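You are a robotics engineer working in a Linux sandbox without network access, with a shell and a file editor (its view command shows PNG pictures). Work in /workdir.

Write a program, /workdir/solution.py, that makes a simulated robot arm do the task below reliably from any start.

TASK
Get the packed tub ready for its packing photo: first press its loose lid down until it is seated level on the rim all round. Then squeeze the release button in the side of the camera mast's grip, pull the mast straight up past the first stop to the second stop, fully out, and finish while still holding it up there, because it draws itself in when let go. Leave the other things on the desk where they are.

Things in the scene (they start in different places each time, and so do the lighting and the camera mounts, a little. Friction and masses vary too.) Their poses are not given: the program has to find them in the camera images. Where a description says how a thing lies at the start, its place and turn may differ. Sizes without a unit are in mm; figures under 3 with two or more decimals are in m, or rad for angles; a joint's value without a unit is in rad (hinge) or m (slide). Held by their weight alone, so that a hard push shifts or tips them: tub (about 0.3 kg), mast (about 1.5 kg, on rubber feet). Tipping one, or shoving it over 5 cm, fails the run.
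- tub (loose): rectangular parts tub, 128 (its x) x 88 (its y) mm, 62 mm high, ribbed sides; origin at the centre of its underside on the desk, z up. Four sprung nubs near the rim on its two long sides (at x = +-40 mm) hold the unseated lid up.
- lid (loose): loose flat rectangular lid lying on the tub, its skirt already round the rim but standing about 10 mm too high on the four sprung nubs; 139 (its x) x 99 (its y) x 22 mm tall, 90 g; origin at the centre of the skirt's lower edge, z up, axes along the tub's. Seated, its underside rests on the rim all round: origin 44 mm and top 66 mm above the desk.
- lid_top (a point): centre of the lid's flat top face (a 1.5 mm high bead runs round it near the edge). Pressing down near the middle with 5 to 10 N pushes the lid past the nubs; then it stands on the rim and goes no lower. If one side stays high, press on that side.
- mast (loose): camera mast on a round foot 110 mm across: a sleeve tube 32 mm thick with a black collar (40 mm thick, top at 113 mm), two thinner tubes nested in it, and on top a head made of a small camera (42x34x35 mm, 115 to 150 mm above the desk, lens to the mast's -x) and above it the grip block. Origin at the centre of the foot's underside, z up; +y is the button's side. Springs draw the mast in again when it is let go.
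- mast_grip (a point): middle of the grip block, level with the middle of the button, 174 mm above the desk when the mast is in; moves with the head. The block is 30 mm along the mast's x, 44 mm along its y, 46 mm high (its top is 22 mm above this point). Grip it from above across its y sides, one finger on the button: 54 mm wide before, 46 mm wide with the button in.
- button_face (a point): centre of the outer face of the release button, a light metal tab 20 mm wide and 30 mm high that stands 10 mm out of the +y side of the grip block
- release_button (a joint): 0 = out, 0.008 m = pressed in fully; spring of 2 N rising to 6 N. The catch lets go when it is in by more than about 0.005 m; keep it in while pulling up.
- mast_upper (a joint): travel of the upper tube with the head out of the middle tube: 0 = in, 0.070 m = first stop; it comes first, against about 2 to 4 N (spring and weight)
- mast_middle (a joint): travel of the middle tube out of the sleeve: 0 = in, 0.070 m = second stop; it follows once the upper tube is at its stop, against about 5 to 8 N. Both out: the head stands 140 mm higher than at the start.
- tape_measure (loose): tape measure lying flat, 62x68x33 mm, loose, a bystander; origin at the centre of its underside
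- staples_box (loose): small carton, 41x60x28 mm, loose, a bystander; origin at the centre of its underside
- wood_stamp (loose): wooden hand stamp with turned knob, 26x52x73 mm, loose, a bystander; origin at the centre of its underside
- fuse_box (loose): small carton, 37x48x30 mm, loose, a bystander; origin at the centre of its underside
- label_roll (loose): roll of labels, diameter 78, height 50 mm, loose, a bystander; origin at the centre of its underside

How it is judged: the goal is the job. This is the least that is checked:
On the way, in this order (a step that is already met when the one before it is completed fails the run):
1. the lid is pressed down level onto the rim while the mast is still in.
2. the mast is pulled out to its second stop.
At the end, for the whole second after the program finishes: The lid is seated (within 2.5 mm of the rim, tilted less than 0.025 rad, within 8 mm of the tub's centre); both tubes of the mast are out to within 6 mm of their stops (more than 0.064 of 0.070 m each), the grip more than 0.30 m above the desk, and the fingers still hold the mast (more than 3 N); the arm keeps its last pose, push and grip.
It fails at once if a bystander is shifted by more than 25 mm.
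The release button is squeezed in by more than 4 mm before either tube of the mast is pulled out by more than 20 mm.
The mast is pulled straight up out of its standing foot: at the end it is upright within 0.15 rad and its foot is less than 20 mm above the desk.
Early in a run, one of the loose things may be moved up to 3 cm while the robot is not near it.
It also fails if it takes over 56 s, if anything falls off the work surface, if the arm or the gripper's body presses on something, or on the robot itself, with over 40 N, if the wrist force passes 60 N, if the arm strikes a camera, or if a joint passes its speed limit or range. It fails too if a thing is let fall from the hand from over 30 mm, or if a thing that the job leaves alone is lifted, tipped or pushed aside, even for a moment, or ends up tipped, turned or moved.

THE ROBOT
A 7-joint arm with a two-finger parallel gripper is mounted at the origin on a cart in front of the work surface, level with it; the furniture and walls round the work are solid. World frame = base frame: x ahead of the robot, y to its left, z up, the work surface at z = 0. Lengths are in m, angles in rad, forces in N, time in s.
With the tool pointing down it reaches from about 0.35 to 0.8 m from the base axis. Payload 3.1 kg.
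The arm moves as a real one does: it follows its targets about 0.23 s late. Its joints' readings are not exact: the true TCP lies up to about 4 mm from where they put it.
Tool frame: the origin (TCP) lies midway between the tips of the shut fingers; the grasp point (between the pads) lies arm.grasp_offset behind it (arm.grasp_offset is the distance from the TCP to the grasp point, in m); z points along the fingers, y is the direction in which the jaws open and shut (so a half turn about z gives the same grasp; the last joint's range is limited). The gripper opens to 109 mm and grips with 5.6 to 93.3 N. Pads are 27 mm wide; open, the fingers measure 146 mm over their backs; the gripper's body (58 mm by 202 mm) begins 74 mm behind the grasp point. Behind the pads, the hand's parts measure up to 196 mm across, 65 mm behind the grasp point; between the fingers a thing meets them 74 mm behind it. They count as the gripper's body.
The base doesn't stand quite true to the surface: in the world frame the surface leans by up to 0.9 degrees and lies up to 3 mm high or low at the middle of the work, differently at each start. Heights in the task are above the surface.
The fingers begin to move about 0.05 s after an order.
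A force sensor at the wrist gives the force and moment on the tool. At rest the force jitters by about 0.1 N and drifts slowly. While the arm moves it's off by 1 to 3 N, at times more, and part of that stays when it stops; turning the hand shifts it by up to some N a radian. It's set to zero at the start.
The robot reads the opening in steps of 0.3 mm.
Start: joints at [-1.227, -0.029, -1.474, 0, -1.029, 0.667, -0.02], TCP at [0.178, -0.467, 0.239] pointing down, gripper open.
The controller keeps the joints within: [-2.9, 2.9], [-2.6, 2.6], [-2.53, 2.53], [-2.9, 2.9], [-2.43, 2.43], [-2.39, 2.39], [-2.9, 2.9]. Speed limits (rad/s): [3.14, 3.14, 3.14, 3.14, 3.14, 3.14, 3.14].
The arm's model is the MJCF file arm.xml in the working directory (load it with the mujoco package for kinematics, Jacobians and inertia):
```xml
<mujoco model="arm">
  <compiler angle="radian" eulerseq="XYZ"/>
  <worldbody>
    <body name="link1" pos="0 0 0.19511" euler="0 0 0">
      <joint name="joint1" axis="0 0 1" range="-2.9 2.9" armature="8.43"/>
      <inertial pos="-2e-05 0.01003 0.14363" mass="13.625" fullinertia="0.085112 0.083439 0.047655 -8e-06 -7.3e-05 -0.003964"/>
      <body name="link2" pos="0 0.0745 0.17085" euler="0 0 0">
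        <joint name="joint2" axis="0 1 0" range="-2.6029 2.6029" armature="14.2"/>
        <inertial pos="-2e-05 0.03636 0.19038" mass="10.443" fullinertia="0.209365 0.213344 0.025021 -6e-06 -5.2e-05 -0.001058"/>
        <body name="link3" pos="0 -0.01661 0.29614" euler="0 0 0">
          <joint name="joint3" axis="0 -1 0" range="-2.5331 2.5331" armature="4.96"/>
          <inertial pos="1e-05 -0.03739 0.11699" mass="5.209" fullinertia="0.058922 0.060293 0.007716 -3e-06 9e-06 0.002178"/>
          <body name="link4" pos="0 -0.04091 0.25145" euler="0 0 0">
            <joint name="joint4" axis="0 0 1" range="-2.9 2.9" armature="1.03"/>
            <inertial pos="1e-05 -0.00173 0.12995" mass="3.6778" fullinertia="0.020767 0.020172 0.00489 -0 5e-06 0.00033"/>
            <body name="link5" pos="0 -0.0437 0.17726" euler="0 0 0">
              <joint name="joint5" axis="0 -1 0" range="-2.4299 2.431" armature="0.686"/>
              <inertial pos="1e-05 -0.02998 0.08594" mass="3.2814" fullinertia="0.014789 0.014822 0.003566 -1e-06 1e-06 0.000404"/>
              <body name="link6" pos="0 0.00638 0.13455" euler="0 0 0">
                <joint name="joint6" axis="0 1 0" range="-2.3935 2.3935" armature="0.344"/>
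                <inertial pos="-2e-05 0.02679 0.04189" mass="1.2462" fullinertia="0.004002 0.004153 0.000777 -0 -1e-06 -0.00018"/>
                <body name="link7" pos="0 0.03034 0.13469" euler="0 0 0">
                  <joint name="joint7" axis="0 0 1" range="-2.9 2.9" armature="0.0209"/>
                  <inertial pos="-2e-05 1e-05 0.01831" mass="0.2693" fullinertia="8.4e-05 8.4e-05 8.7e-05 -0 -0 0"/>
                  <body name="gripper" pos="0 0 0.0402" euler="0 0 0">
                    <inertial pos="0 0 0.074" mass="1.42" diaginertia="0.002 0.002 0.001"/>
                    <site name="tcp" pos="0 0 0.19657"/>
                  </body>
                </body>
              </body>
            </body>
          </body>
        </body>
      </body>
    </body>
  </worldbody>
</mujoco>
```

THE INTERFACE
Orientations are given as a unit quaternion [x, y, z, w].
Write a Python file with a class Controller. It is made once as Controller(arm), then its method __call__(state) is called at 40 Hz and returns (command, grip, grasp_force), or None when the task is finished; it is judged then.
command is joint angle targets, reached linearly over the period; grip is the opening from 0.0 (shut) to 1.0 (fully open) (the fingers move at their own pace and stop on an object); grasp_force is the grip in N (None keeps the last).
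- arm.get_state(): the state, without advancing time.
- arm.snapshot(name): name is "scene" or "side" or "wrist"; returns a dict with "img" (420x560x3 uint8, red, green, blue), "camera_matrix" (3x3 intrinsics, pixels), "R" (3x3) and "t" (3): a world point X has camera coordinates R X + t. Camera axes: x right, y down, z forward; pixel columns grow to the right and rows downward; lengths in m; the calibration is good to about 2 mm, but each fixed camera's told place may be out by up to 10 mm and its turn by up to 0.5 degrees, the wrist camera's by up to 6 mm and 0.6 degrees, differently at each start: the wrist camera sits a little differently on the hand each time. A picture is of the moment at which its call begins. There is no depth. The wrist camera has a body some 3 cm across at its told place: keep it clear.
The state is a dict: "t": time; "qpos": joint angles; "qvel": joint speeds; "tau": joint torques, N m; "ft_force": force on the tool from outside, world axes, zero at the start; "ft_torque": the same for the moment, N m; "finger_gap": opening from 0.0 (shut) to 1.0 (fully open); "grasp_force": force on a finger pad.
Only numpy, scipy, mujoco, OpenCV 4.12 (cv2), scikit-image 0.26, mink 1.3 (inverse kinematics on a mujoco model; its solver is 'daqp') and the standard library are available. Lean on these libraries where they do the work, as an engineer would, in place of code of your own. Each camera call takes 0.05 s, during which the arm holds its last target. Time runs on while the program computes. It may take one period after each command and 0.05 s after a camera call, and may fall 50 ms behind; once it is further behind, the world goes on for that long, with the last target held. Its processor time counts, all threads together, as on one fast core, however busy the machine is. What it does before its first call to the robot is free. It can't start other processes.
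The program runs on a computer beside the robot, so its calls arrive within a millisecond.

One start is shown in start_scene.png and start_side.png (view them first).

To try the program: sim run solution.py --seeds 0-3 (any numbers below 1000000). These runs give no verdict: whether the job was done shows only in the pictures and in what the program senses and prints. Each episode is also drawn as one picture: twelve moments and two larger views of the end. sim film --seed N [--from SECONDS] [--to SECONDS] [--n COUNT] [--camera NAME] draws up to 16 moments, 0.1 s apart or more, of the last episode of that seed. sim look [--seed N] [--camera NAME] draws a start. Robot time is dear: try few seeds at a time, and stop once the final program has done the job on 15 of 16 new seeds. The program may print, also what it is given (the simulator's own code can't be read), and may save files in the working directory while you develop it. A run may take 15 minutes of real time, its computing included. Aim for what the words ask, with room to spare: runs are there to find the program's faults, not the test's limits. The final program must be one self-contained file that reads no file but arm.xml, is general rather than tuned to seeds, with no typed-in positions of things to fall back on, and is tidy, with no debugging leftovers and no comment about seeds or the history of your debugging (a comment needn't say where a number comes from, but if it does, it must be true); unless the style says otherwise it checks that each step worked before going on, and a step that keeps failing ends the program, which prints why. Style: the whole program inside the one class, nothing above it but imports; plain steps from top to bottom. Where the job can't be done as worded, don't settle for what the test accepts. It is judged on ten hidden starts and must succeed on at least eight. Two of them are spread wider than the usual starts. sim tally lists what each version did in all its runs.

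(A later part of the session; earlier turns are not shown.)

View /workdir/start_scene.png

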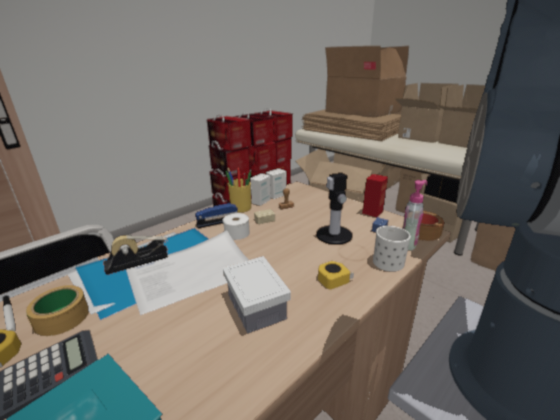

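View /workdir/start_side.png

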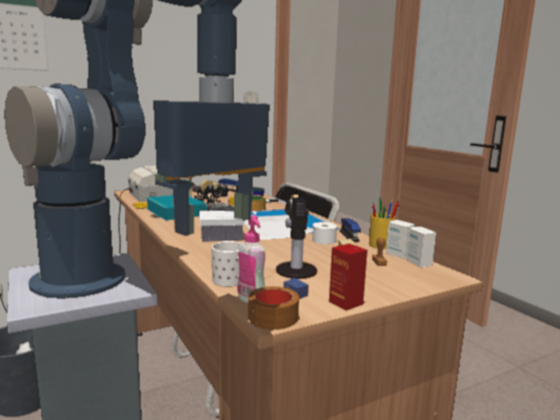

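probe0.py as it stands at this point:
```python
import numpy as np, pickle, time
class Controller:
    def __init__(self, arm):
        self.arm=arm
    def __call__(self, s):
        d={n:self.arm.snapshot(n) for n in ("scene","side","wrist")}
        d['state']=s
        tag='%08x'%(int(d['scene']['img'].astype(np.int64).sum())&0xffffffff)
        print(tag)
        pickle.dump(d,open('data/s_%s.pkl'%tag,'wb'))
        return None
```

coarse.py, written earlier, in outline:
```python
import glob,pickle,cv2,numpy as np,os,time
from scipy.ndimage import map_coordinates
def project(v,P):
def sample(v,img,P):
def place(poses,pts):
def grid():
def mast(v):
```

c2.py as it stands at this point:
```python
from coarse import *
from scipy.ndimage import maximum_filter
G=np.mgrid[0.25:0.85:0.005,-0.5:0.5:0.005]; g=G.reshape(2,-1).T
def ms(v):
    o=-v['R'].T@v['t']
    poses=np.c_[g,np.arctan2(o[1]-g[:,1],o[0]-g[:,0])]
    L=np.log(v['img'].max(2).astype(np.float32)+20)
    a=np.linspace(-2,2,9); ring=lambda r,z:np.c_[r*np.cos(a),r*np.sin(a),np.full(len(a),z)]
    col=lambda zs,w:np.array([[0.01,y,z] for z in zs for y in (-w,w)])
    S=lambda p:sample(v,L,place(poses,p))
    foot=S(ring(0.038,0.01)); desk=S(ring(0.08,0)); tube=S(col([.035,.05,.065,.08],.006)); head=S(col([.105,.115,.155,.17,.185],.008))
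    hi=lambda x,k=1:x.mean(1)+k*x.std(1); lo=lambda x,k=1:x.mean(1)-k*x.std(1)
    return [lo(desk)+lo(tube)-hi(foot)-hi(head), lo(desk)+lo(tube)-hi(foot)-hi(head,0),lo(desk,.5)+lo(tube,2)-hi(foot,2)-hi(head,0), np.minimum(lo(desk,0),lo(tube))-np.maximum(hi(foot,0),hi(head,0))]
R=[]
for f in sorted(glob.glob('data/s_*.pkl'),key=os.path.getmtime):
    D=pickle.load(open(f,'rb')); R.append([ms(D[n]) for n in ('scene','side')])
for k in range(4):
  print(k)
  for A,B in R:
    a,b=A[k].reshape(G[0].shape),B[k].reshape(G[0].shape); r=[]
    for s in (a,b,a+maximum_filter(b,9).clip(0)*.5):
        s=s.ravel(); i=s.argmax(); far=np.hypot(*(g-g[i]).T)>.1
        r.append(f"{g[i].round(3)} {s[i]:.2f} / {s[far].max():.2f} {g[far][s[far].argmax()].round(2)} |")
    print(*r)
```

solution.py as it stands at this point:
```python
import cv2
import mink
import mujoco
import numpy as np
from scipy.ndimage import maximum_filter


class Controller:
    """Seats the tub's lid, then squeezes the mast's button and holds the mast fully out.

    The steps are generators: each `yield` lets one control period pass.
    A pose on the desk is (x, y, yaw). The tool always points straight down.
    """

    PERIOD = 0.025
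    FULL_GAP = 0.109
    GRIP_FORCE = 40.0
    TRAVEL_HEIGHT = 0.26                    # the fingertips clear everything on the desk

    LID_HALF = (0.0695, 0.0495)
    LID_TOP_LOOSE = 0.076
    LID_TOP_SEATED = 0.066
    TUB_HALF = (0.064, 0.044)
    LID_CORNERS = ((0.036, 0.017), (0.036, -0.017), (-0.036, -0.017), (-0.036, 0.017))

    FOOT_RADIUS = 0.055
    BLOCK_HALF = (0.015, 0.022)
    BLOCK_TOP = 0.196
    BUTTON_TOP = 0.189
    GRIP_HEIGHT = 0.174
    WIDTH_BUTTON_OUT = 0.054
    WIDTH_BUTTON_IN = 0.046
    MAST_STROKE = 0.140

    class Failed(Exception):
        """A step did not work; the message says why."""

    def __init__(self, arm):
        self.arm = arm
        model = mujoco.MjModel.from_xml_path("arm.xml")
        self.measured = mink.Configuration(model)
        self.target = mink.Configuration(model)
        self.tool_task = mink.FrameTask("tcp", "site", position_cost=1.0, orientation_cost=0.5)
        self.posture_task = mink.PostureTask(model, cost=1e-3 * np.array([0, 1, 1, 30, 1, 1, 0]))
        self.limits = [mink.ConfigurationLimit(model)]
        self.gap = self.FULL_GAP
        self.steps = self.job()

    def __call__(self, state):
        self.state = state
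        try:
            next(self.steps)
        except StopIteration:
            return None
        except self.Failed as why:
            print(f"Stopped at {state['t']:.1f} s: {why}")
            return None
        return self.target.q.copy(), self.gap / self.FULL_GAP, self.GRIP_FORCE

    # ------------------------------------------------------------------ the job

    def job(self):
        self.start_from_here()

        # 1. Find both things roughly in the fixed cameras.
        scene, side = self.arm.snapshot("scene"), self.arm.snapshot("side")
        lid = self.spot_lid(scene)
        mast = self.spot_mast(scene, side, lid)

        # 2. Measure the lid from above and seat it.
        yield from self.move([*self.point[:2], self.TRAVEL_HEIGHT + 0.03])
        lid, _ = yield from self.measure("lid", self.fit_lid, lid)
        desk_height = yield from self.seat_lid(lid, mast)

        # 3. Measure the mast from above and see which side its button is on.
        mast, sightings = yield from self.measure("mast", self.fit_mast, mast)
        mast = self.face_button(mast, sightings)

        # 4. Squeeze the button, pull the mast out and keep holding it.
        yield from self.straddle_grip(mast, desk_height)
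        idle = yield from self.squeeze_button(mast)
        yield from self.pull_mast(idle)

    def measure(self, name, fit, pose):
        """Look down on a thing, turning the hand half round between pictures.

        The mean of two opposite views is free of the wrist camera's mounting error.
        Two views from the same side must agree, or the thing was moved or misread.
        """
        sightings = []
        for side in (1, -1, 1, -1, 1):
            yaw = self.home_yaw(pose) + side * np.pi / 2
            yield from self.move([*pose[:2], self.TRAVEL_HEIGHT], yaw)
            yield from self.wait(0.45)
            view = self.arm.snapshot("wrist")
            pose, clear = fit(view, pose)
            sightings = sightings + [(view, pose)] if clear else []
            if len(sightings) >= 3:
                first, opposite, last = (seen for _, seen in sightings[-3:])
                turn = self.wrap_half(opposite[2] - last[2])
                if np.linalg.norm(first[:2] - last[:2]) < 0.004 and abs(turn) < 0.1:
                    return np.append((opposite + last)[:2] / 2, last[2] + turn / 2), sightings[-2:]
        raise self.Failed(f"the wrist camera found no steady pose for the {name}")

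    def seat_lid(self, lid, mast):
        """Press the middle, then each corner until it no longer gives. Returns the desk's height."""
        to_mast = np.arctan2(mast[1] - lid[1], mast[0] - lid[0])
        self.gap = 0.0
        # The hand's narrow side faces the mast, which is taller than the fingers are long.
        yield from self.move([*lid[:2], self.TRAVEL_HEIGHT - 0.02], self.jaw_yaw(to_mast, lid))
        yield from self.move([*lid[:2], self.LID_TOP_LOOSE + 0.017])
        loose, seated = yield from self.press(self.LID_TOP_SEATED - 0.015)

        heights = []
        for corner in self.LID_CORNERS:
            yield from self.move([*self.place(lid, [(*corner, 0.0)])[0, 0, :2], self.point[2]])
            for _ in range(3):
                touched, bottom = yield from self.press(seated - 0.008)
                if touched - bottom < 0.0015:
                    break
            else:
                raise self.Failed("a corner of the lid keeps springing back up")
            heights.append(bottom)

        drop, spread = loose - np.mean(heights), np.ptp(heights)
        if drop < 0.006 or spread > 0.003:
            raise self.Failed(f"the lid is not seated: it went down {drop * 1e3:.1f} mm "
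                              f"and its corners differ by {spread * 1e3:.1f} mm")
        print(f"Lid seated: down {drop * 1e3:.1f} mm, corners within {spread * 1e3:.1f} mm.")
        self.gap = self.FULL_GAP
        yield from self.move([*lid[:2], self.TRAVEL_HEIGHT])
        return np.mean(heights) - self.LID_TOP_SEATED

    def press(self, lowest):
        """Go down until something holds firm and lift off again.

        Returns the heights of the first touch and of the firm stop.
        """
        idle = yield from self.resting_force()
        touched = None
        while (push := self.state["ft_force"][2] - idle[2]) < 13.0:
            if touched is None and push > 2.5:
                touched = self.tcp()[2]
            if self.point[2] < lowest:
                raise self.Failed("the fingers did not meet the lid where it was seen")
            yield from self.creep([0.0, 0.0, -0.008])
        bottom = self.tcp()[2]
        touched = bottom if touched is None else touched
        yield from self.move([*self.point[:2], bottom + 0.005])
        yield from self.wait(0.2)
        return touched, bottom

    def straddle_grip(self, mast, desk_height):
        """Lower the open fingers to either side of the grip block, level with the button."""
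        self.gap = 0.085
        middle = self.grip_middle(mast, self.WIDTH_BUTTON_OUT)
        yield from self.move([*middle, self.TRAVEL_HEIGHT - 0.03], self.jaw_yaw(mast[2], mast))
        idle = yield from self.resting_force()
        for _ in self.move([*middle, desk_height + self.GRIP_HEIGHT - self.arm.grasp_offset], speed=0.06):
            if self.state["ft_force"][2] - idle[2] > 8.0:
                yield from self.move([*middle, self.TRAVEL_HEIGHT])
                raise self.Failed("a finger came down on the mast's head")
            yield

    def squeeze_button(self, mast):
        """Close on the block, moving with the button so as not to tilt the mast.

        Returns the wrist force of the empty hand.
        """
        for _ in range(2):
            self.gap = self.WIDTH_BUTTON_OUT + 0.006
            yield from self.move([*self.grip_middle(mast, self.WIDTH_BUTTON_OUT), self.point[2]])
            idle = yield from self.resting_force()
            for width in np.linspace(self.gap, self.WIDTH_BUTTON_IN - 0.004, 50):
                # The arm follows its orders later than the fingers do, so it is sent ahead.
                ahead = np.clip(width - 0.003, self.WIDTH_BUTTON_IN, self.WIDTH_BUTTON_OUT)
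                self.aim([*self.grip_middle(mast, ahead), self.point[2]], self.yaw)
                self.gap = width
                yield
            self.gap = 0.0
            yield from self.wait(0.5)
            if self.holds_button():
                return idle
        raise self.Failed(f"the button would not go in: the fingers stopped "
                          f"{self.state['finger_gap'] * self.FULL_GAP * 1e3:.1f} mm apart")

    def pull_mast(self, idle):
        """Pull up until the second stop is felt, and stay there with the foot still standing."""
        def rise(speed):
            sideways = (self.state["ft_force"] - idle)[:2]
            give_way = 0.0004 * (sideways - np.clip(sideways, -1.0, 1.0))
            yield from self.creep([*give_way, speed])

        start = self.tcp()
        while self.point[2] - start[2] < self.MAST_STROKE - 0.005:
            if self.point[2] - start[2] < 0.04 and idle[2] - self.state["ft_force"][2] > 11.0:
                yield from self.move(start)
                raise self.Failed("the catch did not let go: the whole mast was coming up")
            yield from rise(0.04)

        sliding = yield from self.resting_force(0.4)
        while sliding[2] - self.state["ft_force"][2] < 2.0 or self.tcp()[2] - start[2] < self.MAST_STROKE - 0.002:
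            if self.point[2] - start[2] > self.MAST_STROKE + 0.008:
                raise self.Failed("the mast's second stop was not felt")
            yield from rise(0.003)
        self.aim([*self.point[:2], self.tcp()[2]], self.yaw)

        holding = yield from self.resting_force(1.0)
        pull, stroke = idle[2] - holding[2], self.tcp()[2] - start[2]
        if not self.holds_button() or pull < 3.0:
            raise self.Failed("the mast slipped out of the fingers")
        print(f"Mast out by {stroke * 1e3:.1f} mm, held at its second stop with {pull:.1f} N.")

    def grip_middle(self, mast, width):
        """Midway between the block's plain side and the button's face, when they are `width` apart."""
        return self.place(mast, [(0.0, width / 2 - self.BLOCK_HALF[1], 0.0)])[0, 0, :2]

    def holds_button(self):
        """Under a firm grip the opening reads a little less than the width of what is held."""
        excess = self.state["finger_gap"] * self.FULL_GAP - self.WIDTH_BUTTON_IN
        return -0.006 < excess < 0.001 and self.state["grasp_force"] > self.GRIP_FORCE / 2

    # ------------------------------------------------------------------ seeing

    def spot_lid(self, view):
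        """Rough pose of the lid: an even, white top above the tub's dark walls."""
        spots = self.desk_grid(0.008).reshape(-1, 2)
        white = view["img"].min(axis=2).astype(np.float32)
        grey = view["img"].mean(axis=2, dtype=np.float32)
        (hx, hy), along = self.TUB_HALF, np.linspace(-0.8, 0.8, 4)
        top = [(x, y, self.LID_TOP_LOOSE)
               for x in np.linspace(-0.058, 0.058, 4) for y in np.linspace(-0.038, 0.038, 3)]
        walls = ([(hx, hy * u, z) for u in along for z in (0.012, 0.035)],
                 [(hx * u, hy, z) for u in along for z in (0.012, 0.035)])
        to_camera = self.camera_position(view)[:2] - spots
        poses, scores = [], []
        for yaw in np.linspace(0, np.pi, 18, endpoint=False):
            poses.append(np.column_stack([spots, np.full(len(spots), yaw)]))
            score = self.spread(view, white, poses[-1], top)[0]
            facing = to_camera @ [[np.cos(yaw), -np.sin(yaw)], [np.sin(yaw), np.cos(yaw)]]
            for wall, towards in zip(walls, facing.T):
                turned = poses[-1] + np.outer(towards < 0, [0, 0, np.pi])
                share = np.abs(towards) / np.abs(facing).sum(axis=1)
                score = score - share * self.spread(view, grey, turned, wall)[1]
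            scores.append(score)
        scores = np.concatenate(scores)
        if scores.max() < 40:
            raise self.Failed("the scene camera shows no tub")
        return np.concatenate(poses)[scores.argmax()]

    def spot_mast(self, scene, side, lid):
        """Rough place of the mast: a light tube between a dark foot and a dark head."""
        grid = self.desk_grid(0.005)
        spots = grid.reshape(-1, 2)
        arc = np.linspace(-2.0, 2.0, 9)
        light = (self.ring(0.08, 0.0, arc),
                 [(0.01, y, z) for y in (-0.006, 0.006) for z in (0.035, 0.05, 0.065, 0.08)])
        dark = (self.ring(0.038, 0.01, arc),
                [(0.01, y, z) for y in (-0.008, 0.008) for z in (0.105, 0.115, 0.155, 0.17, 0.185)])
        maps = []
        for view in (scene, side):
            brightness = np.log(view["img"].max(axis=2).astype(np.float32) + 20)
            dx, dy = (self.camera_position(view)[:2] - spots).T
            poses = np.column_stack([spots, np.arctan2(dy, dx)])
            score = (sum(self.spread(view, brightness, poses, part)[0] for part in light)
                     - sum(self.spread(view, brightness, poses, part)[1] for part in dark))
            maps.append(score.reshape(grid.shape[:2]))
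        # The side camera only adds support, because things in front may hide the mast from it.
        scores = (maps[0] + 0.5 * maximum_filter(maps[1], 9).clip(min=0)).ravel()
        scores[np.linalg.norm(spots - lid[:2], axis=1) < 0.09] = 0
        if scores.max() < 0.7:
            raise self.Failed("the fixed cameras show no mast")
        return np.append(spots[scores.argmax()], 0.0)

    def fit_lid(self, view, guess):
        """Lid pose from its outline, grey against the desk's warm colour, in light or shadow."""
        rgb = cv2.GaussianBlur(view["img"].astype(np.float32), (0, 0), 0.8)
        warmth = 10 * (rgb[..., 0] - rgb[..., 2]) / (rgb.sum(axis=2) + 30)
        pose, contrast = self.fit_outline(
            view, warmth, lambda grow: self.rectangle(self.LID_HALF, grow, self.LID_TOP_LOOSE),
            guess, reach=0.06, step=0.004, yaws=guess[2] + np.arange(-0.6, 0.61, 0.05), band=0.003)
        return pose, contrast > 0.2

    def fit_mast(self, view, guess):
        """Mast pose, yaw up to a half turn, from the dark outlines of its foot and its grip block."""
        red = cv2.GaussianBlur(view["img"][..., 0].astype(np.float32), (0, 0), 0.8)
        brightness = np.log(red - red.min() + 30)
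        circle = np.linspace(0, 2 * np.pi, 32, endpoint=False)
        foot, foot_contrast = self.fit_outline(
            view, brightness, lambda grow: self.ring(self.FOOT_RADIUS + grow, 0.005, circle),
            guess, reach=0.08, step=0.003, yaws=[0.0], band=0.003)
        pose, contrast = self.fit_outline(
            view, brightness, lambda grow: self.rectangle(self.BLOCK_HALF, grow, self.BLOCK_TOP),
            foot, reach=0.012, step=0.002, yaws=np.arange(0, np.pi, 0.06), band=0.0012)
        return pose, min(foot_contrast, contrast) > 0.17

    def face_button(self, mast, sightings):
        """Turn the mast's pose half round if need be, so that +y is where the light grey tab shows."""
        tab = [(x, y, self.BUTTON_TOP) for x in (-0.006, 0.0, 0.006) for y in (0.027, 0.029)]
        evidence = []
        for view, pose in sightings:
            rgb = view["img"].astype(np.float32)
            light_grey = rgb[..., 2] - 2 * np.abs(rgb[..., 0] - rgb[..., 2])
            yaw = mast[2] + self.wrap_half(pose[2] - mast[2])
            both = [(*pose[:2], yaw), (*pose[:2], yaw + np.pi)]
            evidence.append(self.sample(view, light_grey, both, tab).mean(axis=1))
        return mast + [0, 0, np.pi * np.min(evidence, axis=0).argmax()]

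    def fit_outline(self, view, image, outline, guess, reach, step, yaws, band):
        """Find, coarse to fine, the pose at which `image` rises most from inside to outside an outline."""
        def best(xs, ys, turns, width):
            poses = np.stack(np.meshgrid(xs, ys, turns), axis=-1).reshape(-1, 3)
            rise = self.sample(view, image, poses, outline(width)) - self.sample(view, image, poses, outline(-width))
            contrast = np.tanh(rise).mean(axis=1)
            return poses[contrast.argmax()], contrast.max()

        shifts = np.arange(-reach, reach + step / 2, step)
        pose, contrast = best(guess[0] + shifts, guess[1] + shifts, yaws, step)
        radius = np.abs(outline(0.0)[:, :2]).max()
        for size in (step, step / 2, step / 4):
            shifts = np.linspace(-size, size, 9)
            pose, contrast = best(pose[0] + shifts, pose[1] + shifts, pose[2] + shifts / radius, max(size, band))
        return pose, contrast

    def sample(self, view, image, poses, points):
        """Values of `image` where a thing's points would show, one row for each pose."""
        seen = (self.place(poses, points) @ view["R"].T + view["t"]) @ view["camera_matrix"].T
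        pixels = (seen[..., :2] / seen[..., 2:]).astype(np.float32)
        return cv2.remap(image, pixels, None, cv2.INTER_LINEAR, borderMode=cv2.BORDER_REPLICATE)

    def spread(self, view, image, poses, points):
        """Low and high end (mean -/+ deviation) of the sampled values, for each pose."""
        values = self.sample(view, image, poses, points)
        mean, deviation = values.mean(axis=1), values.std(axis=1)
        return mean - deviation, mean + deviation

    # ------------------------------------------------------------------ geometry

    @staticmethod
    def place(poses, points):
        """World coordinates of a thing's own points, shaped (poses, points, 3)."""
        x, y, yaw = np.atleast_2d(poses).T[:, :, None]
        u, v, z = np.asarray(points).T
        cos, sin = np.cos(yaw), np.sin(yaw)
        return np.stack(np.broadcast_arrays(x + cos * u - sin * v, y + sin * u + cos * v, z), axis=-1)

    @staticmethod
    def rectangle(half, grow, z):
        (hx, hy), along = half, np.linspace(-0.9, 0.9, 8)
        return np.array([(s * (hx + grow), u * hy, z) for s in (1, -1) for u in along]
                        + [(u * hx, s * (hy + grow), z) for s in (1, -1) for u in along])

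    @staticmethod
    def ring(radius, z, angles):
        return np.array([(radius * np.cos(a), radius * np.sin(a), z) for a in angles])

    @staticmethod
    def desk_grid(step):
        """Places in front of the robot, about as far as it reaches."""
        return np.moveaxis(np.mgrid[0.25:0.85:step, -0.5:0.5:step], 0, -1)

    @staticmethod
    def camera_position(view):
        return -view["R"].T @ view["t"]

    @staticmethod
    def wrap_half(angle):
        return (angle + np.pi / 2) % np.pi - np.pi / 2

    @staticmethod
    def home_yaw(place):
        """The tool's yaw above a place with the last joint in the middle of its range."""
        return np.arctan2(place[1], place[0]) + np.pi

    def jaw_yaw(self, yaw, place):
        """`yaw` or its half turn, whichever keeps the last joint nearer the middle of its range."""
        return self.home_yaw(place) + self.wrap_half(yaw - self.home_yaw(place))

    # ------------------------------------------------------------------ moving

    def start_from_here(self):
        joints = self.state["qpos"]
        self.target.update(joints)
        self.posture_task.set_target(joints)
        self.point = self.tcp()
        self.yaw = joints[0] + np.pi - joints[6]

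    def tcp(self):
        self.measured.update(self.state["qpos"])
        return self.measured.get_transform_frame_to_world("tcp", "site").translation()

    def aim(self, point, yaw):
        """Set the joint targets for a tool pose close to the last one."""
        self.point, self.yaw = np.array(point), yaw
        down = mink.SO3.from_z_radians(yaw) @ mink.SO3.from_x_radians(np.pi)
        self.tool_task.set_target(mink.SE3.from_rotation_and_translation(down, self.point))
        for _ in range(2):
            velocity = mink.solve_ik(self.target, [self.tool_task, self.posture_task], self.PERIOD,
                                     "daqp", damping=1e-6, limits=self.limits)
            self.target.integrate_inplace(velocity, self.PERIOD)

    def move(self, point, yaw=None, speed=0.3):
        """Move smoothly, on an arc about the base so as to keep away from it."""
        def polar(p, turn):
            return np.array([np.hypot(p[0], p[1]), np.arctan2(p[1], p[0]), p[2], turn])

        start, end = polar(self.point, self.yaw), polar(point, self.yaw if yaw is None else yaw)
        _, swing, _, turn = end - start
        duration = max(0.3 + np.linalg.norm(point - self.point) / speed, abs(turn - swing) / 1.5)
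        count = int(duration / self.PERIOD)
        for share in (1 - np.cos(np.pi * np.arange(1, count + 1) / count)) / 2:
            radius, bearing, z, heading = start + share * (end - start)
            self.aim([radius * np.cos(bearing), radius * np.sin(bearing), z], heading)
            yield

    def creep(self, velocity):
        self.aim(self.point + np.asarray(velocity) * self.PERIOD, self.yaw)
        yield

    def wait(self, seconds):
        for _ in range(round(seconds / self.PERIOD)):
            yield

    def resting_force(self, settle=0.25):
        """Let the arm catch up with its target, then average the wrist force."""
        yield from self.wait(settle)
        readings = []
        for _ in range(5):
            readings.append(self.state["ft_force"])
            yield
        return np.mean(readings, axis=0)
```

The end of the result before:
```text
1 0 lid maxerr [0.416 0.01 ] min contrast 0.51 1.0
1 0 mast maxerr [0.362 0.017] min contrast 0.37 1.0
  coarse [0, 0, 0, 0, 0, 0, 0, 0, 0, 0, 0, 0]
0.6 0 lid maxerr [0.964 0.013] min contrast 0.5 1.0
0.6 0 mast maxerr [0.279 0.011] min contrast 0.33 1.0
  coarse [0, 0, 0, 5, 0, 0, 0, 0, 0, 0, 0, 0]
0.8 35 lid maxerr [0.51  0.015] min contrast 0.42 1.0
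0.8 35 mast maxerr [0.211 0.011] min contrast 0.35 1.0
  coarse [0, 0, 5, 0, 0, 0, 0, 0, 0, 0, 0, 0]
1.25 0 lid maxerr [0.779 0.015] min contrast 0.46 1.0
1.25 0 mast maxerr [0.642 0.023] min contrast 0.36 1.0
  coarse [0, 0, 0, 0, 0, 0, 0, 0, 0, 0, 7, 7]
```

```bash
cd /workdir; python - <<'E'
s=open('solution.py').read()
s=s.replace("# The hand's narrow side faces the mast, which is taller than the fingers are long.","# The hand's long side lies across the line to the mast, which reaches up to the hand's body.")
open('solution.py','w').write(s)
E
cat > ends.py <<'E'
import sys,glob,cv2,numpy as np,os
ims=[]
for s in sys.argv[1:]:
    im=cv2.imread(max(glob.glob(f'pics/film_*_{s}.png'),key=os.path.getmtime))
    a=cv2.resize(im[50:210,90:250],(300,300)); b=cv2.resize(im[500:660,990:1150],(300,300))
    r=np.hstack([a,b,cv2.resize(im[675:,:600],(400,300)),im[750:1050,800:1100]]); cv2.putText(r,s,(5,20),0,.7,(0,255,255),2); ims.append(r)
cv2.imwrite('m0.png',np.vstack(ims))
E
sim run solution.py --seeds 104-109 | grep -v drawn; python ends.py 104 105 106 107 108 109
```

View /workdir/m0.png

```text
seed 104: ran (47.49 s, 0.34 s of it while the program computed)
  peaks (forces smoothed over 0.04 s; joint_speed as a share of its limit): {'wrist_N': 21.55, 'joint_speed': 0.74}
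  printed:
    Lid seated: down 9.3 mm, corners within 1.0 mm.
    Mast out by 140.5 mm, held at its second stop with 9.6 N.
seed 105: ran (45.81 s, 0.38 s of it while the program computed)
  peaks (forces smoothed over 0.04 s; joint_speed as a share of its limit): {'wrist_N': 20.78, 'joint_speed': 0.74}
  printed:
    Lid seated: down 9.4 mm, corners within 0.8 mm.
    Mast out by 140.0 mm, held at its second stop with 9.3 N.
seed 106: ran (46.33 s, 0.4 s of it while the program computed)
  peaks (forces smoothed over 0.04 s; joint_speed as a share of its limit): {'wrist_N': 18.42, 'joint_speed': 0.74}
  printed:
    Lid seated: down 9.3 mm, corners within 0.7 mm.
    Mast out by 140.3 mm, held at its second stop with 10.2 N.
seed 107: ran (46.16 s, 0.36 s of it while the program computed)
  peaks (forces smoothed over 0.04 s; joint_speed as a share of its limit): {'wrist_N': 19.67, 'joint_speed': 0.74}
  printed:
    Lid seated: down 9.4 mm, corners within 0.8 mm.
    Mast out by 140.4 mm, held at its second stop with 9.8 N.
seed 108: ran (45.48 s, 0.33 s of it while the program computed)
  peaks (forces smoothed over 0.04 s; joint_speed as a share of its limit): {'wrist_N': 21.45, 'joint_speed': 0.74}
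  printed:
    Lid seated: down 9.2 mm, corners within 0.9 mm.
    Mast out by 140.6 mm, held at its second stop with 10.4 N.
seed 109: ran (45.3 s, 0.38 s of it while the program computed)
  peaks (forces smoothed over 0.04 s; joint_speed as a share of its limit): {'wrist_N': 20.33, 'joint_speed': 0.74}
  printed:
    Lid seated: down 9.3 mm, corners within 0.8 mm.
    Mast out by 140.5 mm, held at its second stop with 10.3 N.
6 run
```

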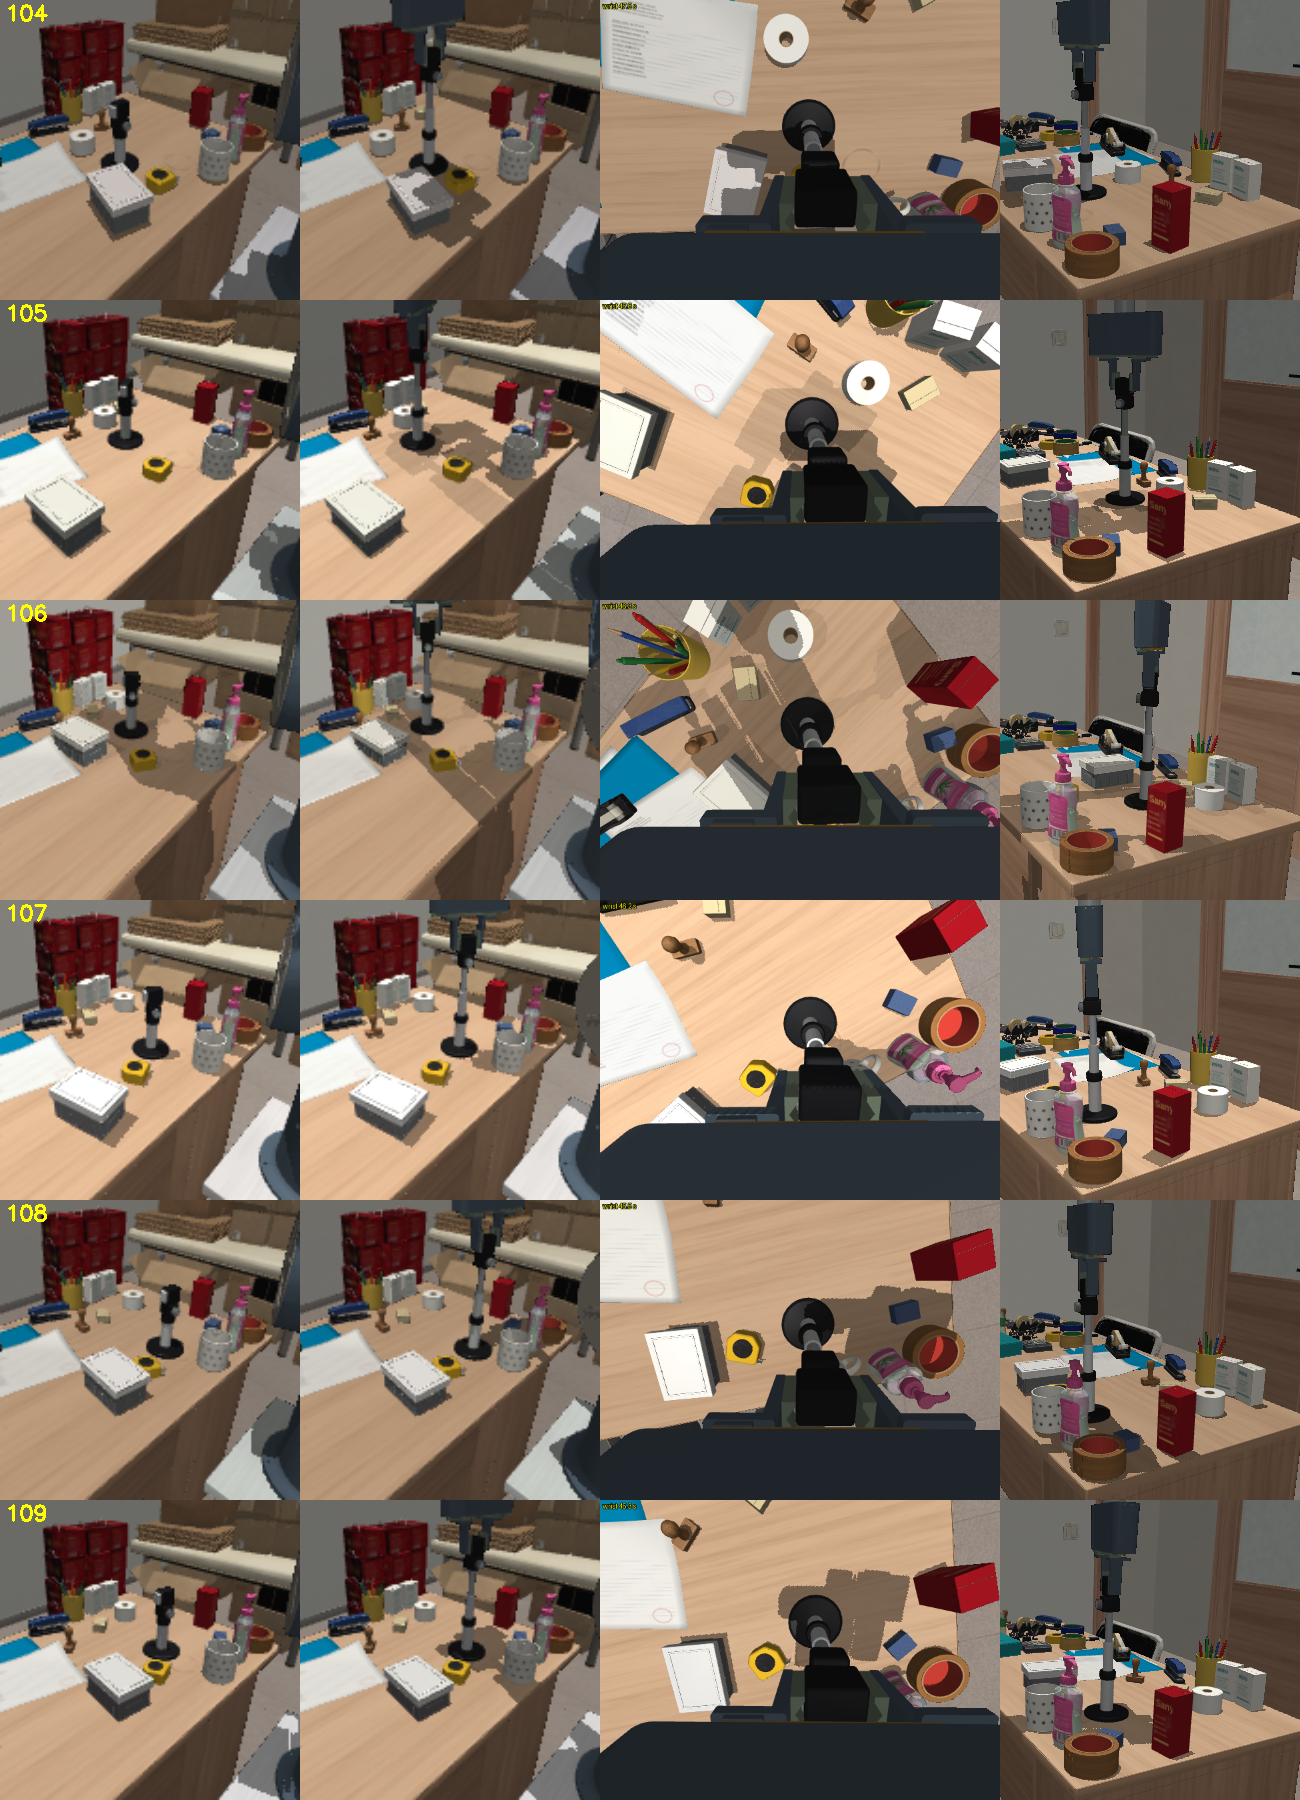

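```bash
cd /workdir; for s in $(seq 200 279); do sim look --seed $s --camera scene | awk '{print $2}'; done > looks.txt; python - <<'E'
import cv2,numpy as np
ims=[]
for i,f in enumerate(open('looks.txt').read().split()):
    im=cv2.resize(cv2.imread(f)[140:380,130:410],(196,168),interpolation=cv2.INTER_AREA); cv2.putText(im,str(200+i),(2,14),0,.5,(0,255,255),1); ims.append(im)
cv2.imwrite('m0.png',np.vstack([np.hstack(ims[10*r:10*r+10]) for r in range(8)]))
E
```

View /workdir/m0.png

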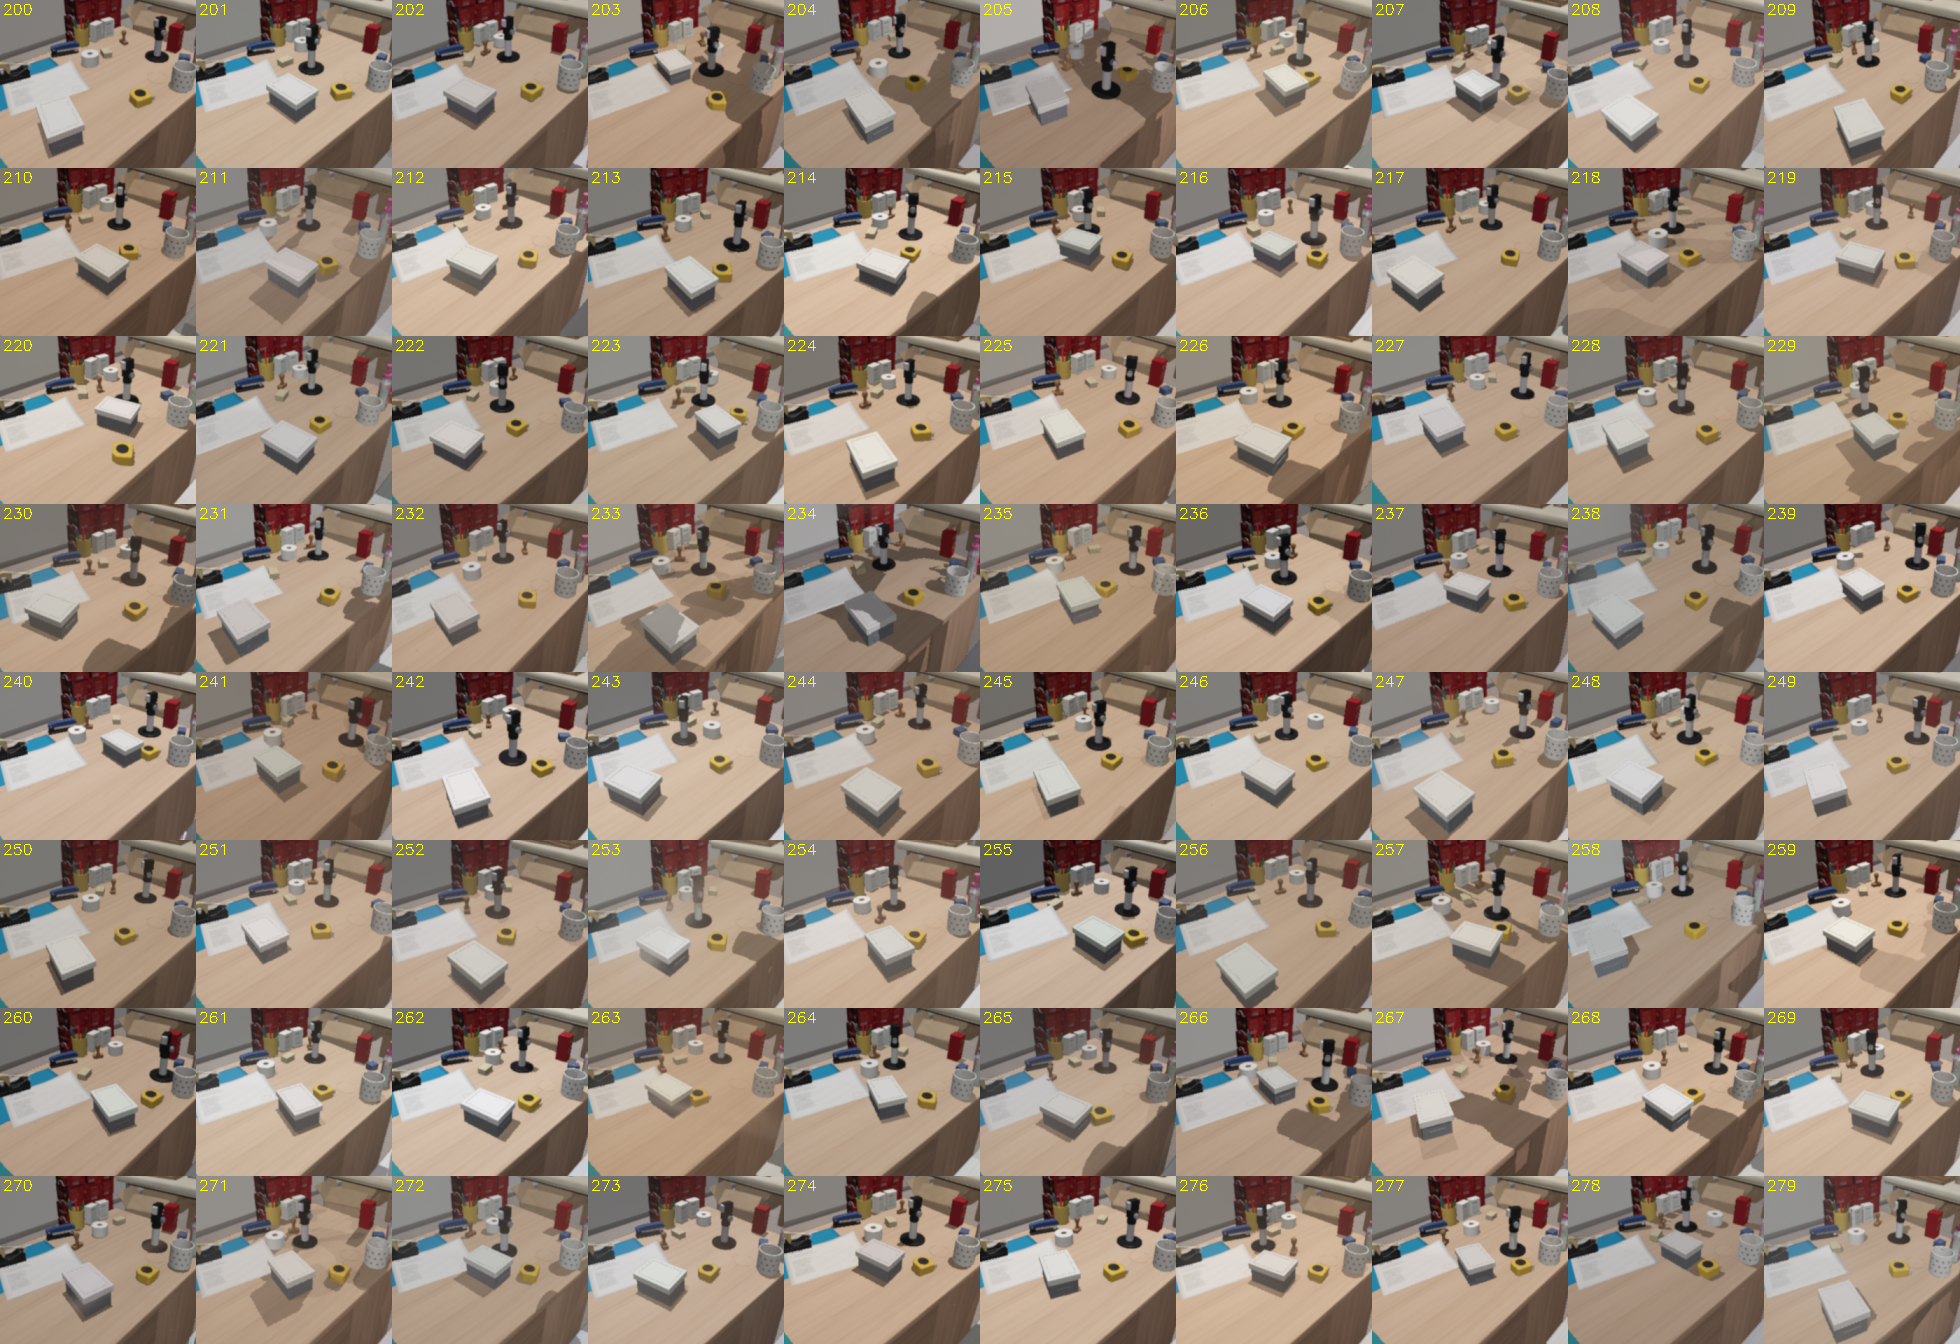

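```bash
cd /workdir; sim run probe0.py --seeds 203,205,211,215,220,233,234,241,253,258,263,272,278,267 | grep -E "^seed.*ran|^    [0-9a-f]{8}" | paste - - | awk '{print $2,$NF}' | tr -d : > hard.txt; cat > hc.py <<'E'
import pickle,numpy as np,cv2,re,glob,sys
from coarse import project,place
src=open('solution.py').read()
src=src.replace("        if scores.max() < 40:","        self.dl=(scores,np.concatenate(poses))\n        if 0:")
src=re.sub(r"        if scores.max\(\) < 0\.\d+:\n(.*no mast)",r"        self.dm=(scores,spots)\n        if 0:\n\1",src)
src=re.sub(r"        if scores.max\(\) < [\d.]+:\n(.*no tub)",r"        self.dl=(scores,np.concatenate(poses))\n        if 0:\n\1",src)
exec(src); c=Controller(None); ims=[]
names=dict(l.split()[::-1] for l in open('hard.txt'))
for f in sorted(glob.glob('data/s_*.pkl'),key=lambda f:names.get(f[7:15],'9')):
    D=pickle.load(open(f,'rb')); v=D['scene']; l=c.spot_lid(v); m=c.spot_mast(v,D['side'],l); r=[]
    for s,P in (c.dl,c.dm):
        i=s.argmax(); far=np.hypot(*(P[:,:2]-P[i,:2]).T)>.1
        r.append(f"{P[i].round(3)} {s[i]:.2f} / {s[far].max():.2f} {P[far][s[far].argmax()][:2].round(2)} |")
    n=names.get(f[7:15],''); print(n,*r)
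    im=v['img'][...,::-1].copy()
    for p,pts in ((l,np.array([[.0695,.0495,.076],[-.0695,.0495,.076],[-.0695,-.0495,.076],[.0695,-.0495,.076]])),(m,np.array([[0,0,0],[0,0,.196]]))):
        cv2.polylines(im,[project(v,place(p[None],pts)[0]).round().astype(np.int32)],True,(0,255,0))
    im=cv2.resize(im[130:380,130:410],None,fx=1.3,fy=1.3); cv2.putText(im,n,(2,14),0,.5,(0,255,255),1); ims.append(im)
cv2.imwrite('m0.png',np.vstack([np.hstack(ims[5*r:5*r+5]) for r in range(3)]))
E
python hc.py
```

View /workdir/m0.png

```text
203 [0.642 0.012 2.967] 111.95 / 64.96 [0.84 0.28] | [ 0.545 -0.115] 3.18 / 0.34 [0.7 0.4] |
205 [0.834 0.276 1.222] 60.87 / 48.43 [0.52 0.22] | [0.45  0.005] 2.35 / 0.54 [0.68 0.11] |
211 [0.418 0.156 0.175] 89.42 / 40.62 [0.82 0.29] | [ 0.615 -0.14 ] 1.95 / 0.48 [0.6  0.01] |
215 [0.538 0.068 0.175] 105.99 / 41.99 [0.83 0.29] | [ 0.65  -0.095] 1.81 / 0.41 [0.82 0.28] |
220 [0.474 0.012 0.349] 131.36 / 41.70 [0.84 0.28] | [ 0.555 -0.14 ] 1.88 / 0.64 [0.68 0.09] |
233 [0.594 0.236 2.618] 49.79 / 42.79 [0.84 0.28] | [ 0.595 -0.13 ] 2.85 / 0.44 [0.7 0.1] |
234 [0.586 0.212 2.618] 71.10 / 56.29 [0.84 0.29] | [ 0.655 -0.1  ] 2.27 / 0.59 [0.68 0.4 ] |
241 [0.514 0.156 0.   ] 83.01 / 31.46 [0.83 0.28] | [ 0.455 -0.215] 2.46 / 0.62 [0.69 0.11] |
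253 [0.482 0.22  0.175] 90.82 / 29.36 [0.83 0.28] | [ 0.55  -0.005] 2.07 / 0.45 [0.66 0.11] |
258 [0.834 0.308 2.967] 69.57 / 67.80 [0.51 0.3 ] | [ 0.635 -0.165] 2.28 / 0.84 [0.65 0.11] |
263 [0.53 0.14 0.  ] 75.34 / 25.02 [0.83 0.28] | [ 0.61 -0.26] 1.72 / 0.68 [0.68 0.09] |
267 [0.514 0.252 2.618] 101.26 / 58.07 [0.83 0.29] | [ 0.62  -0.225] 2.39 / 0.64 [0.68 0.12] |
272 [0.49  0.108 0.175] 93.77 / 46.26 [0.83 0.28] | [ 0.56 -0.05] 2.41 / 0.51 [0.68 0.1 ] |
278 [0.514 0.012 0.   ] 89.87 / 57.04 [0.83 0.28] | [ 0.66  -0.175] 2.15 / 0.47 [0.68 0.09] |
 [0.378 0.332 0.175] 92.08 / 34.16 [0.83 0.28] | [ 0.655 -0.25 ] 1.89 / 0.70 [0.63 0.02] |
 [0.386 0.204 0.   ] 122.84 / 56.64 [0.83 0.29] | [ 0.635 -0.135] 2.50 / 0.64 [0.7  0.03] |
 [0.442 0.252 2.618] 85.14 / 54.49 [0.81 0.29] | [ 0.56  -0.235] 2.51 / 0.66 [0.66 0.12] |
 [0.458 0.132 2.793] 94.89 / 34.82 [0.84 0.28] | [ 0.58  -0.125] 2.45 / 0.53 [0.66 0.09] |
 [0.41  0.164 2.793] 134.05 / 35.93 [0.29 0.32] | [ 0.585 -0.07 ] 2.33 / 0.74 [0.66 0.1 ] |
 [0.458 0.204 2.793] 111.30 / 42.41 [0.83 0.29] | [ 0.535 -0.16 ] 2.57 / 0.71 [0.69 0.12] |
 [0.49  0.172 0.349] 99.08 / 50.76 [0.84 0.31] | [ 0.6   -0.165] 2.42 / 0.76 [0.59 0.01] |
 [0.458 0.228 2.967] 108.27 / 66.49 [0.84 0.29] | [ 0.68  -0.125] 1.67 / 0.53 [0.7  0.12] |
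 [0.49  0.156 0.175] 133.75 / 51.46 [0.84 0.26] | [ 0.41  -0.055] 2.14 / 0.69 [0.81 0.29] |
 [0.458 0.156 2.967] 154.90 / 50.43 [0.83 0.29] | [ 0.52  -0.065] 3.11 / 0.87 [0.68 0.12] |
 [0.45  0.228 2.793] 100.53 / 60.64 [0.84 0.32] | [ 0.6   -0.105] 2.70 / 0.59 [0.48 0.02] |
 [0.45  0.1   2.793] 88.96 / 37.86 [0.84 0.28] | [ 0.575 -0.11 ] 2.11 / 0.57 [0.67 0.11] |
```

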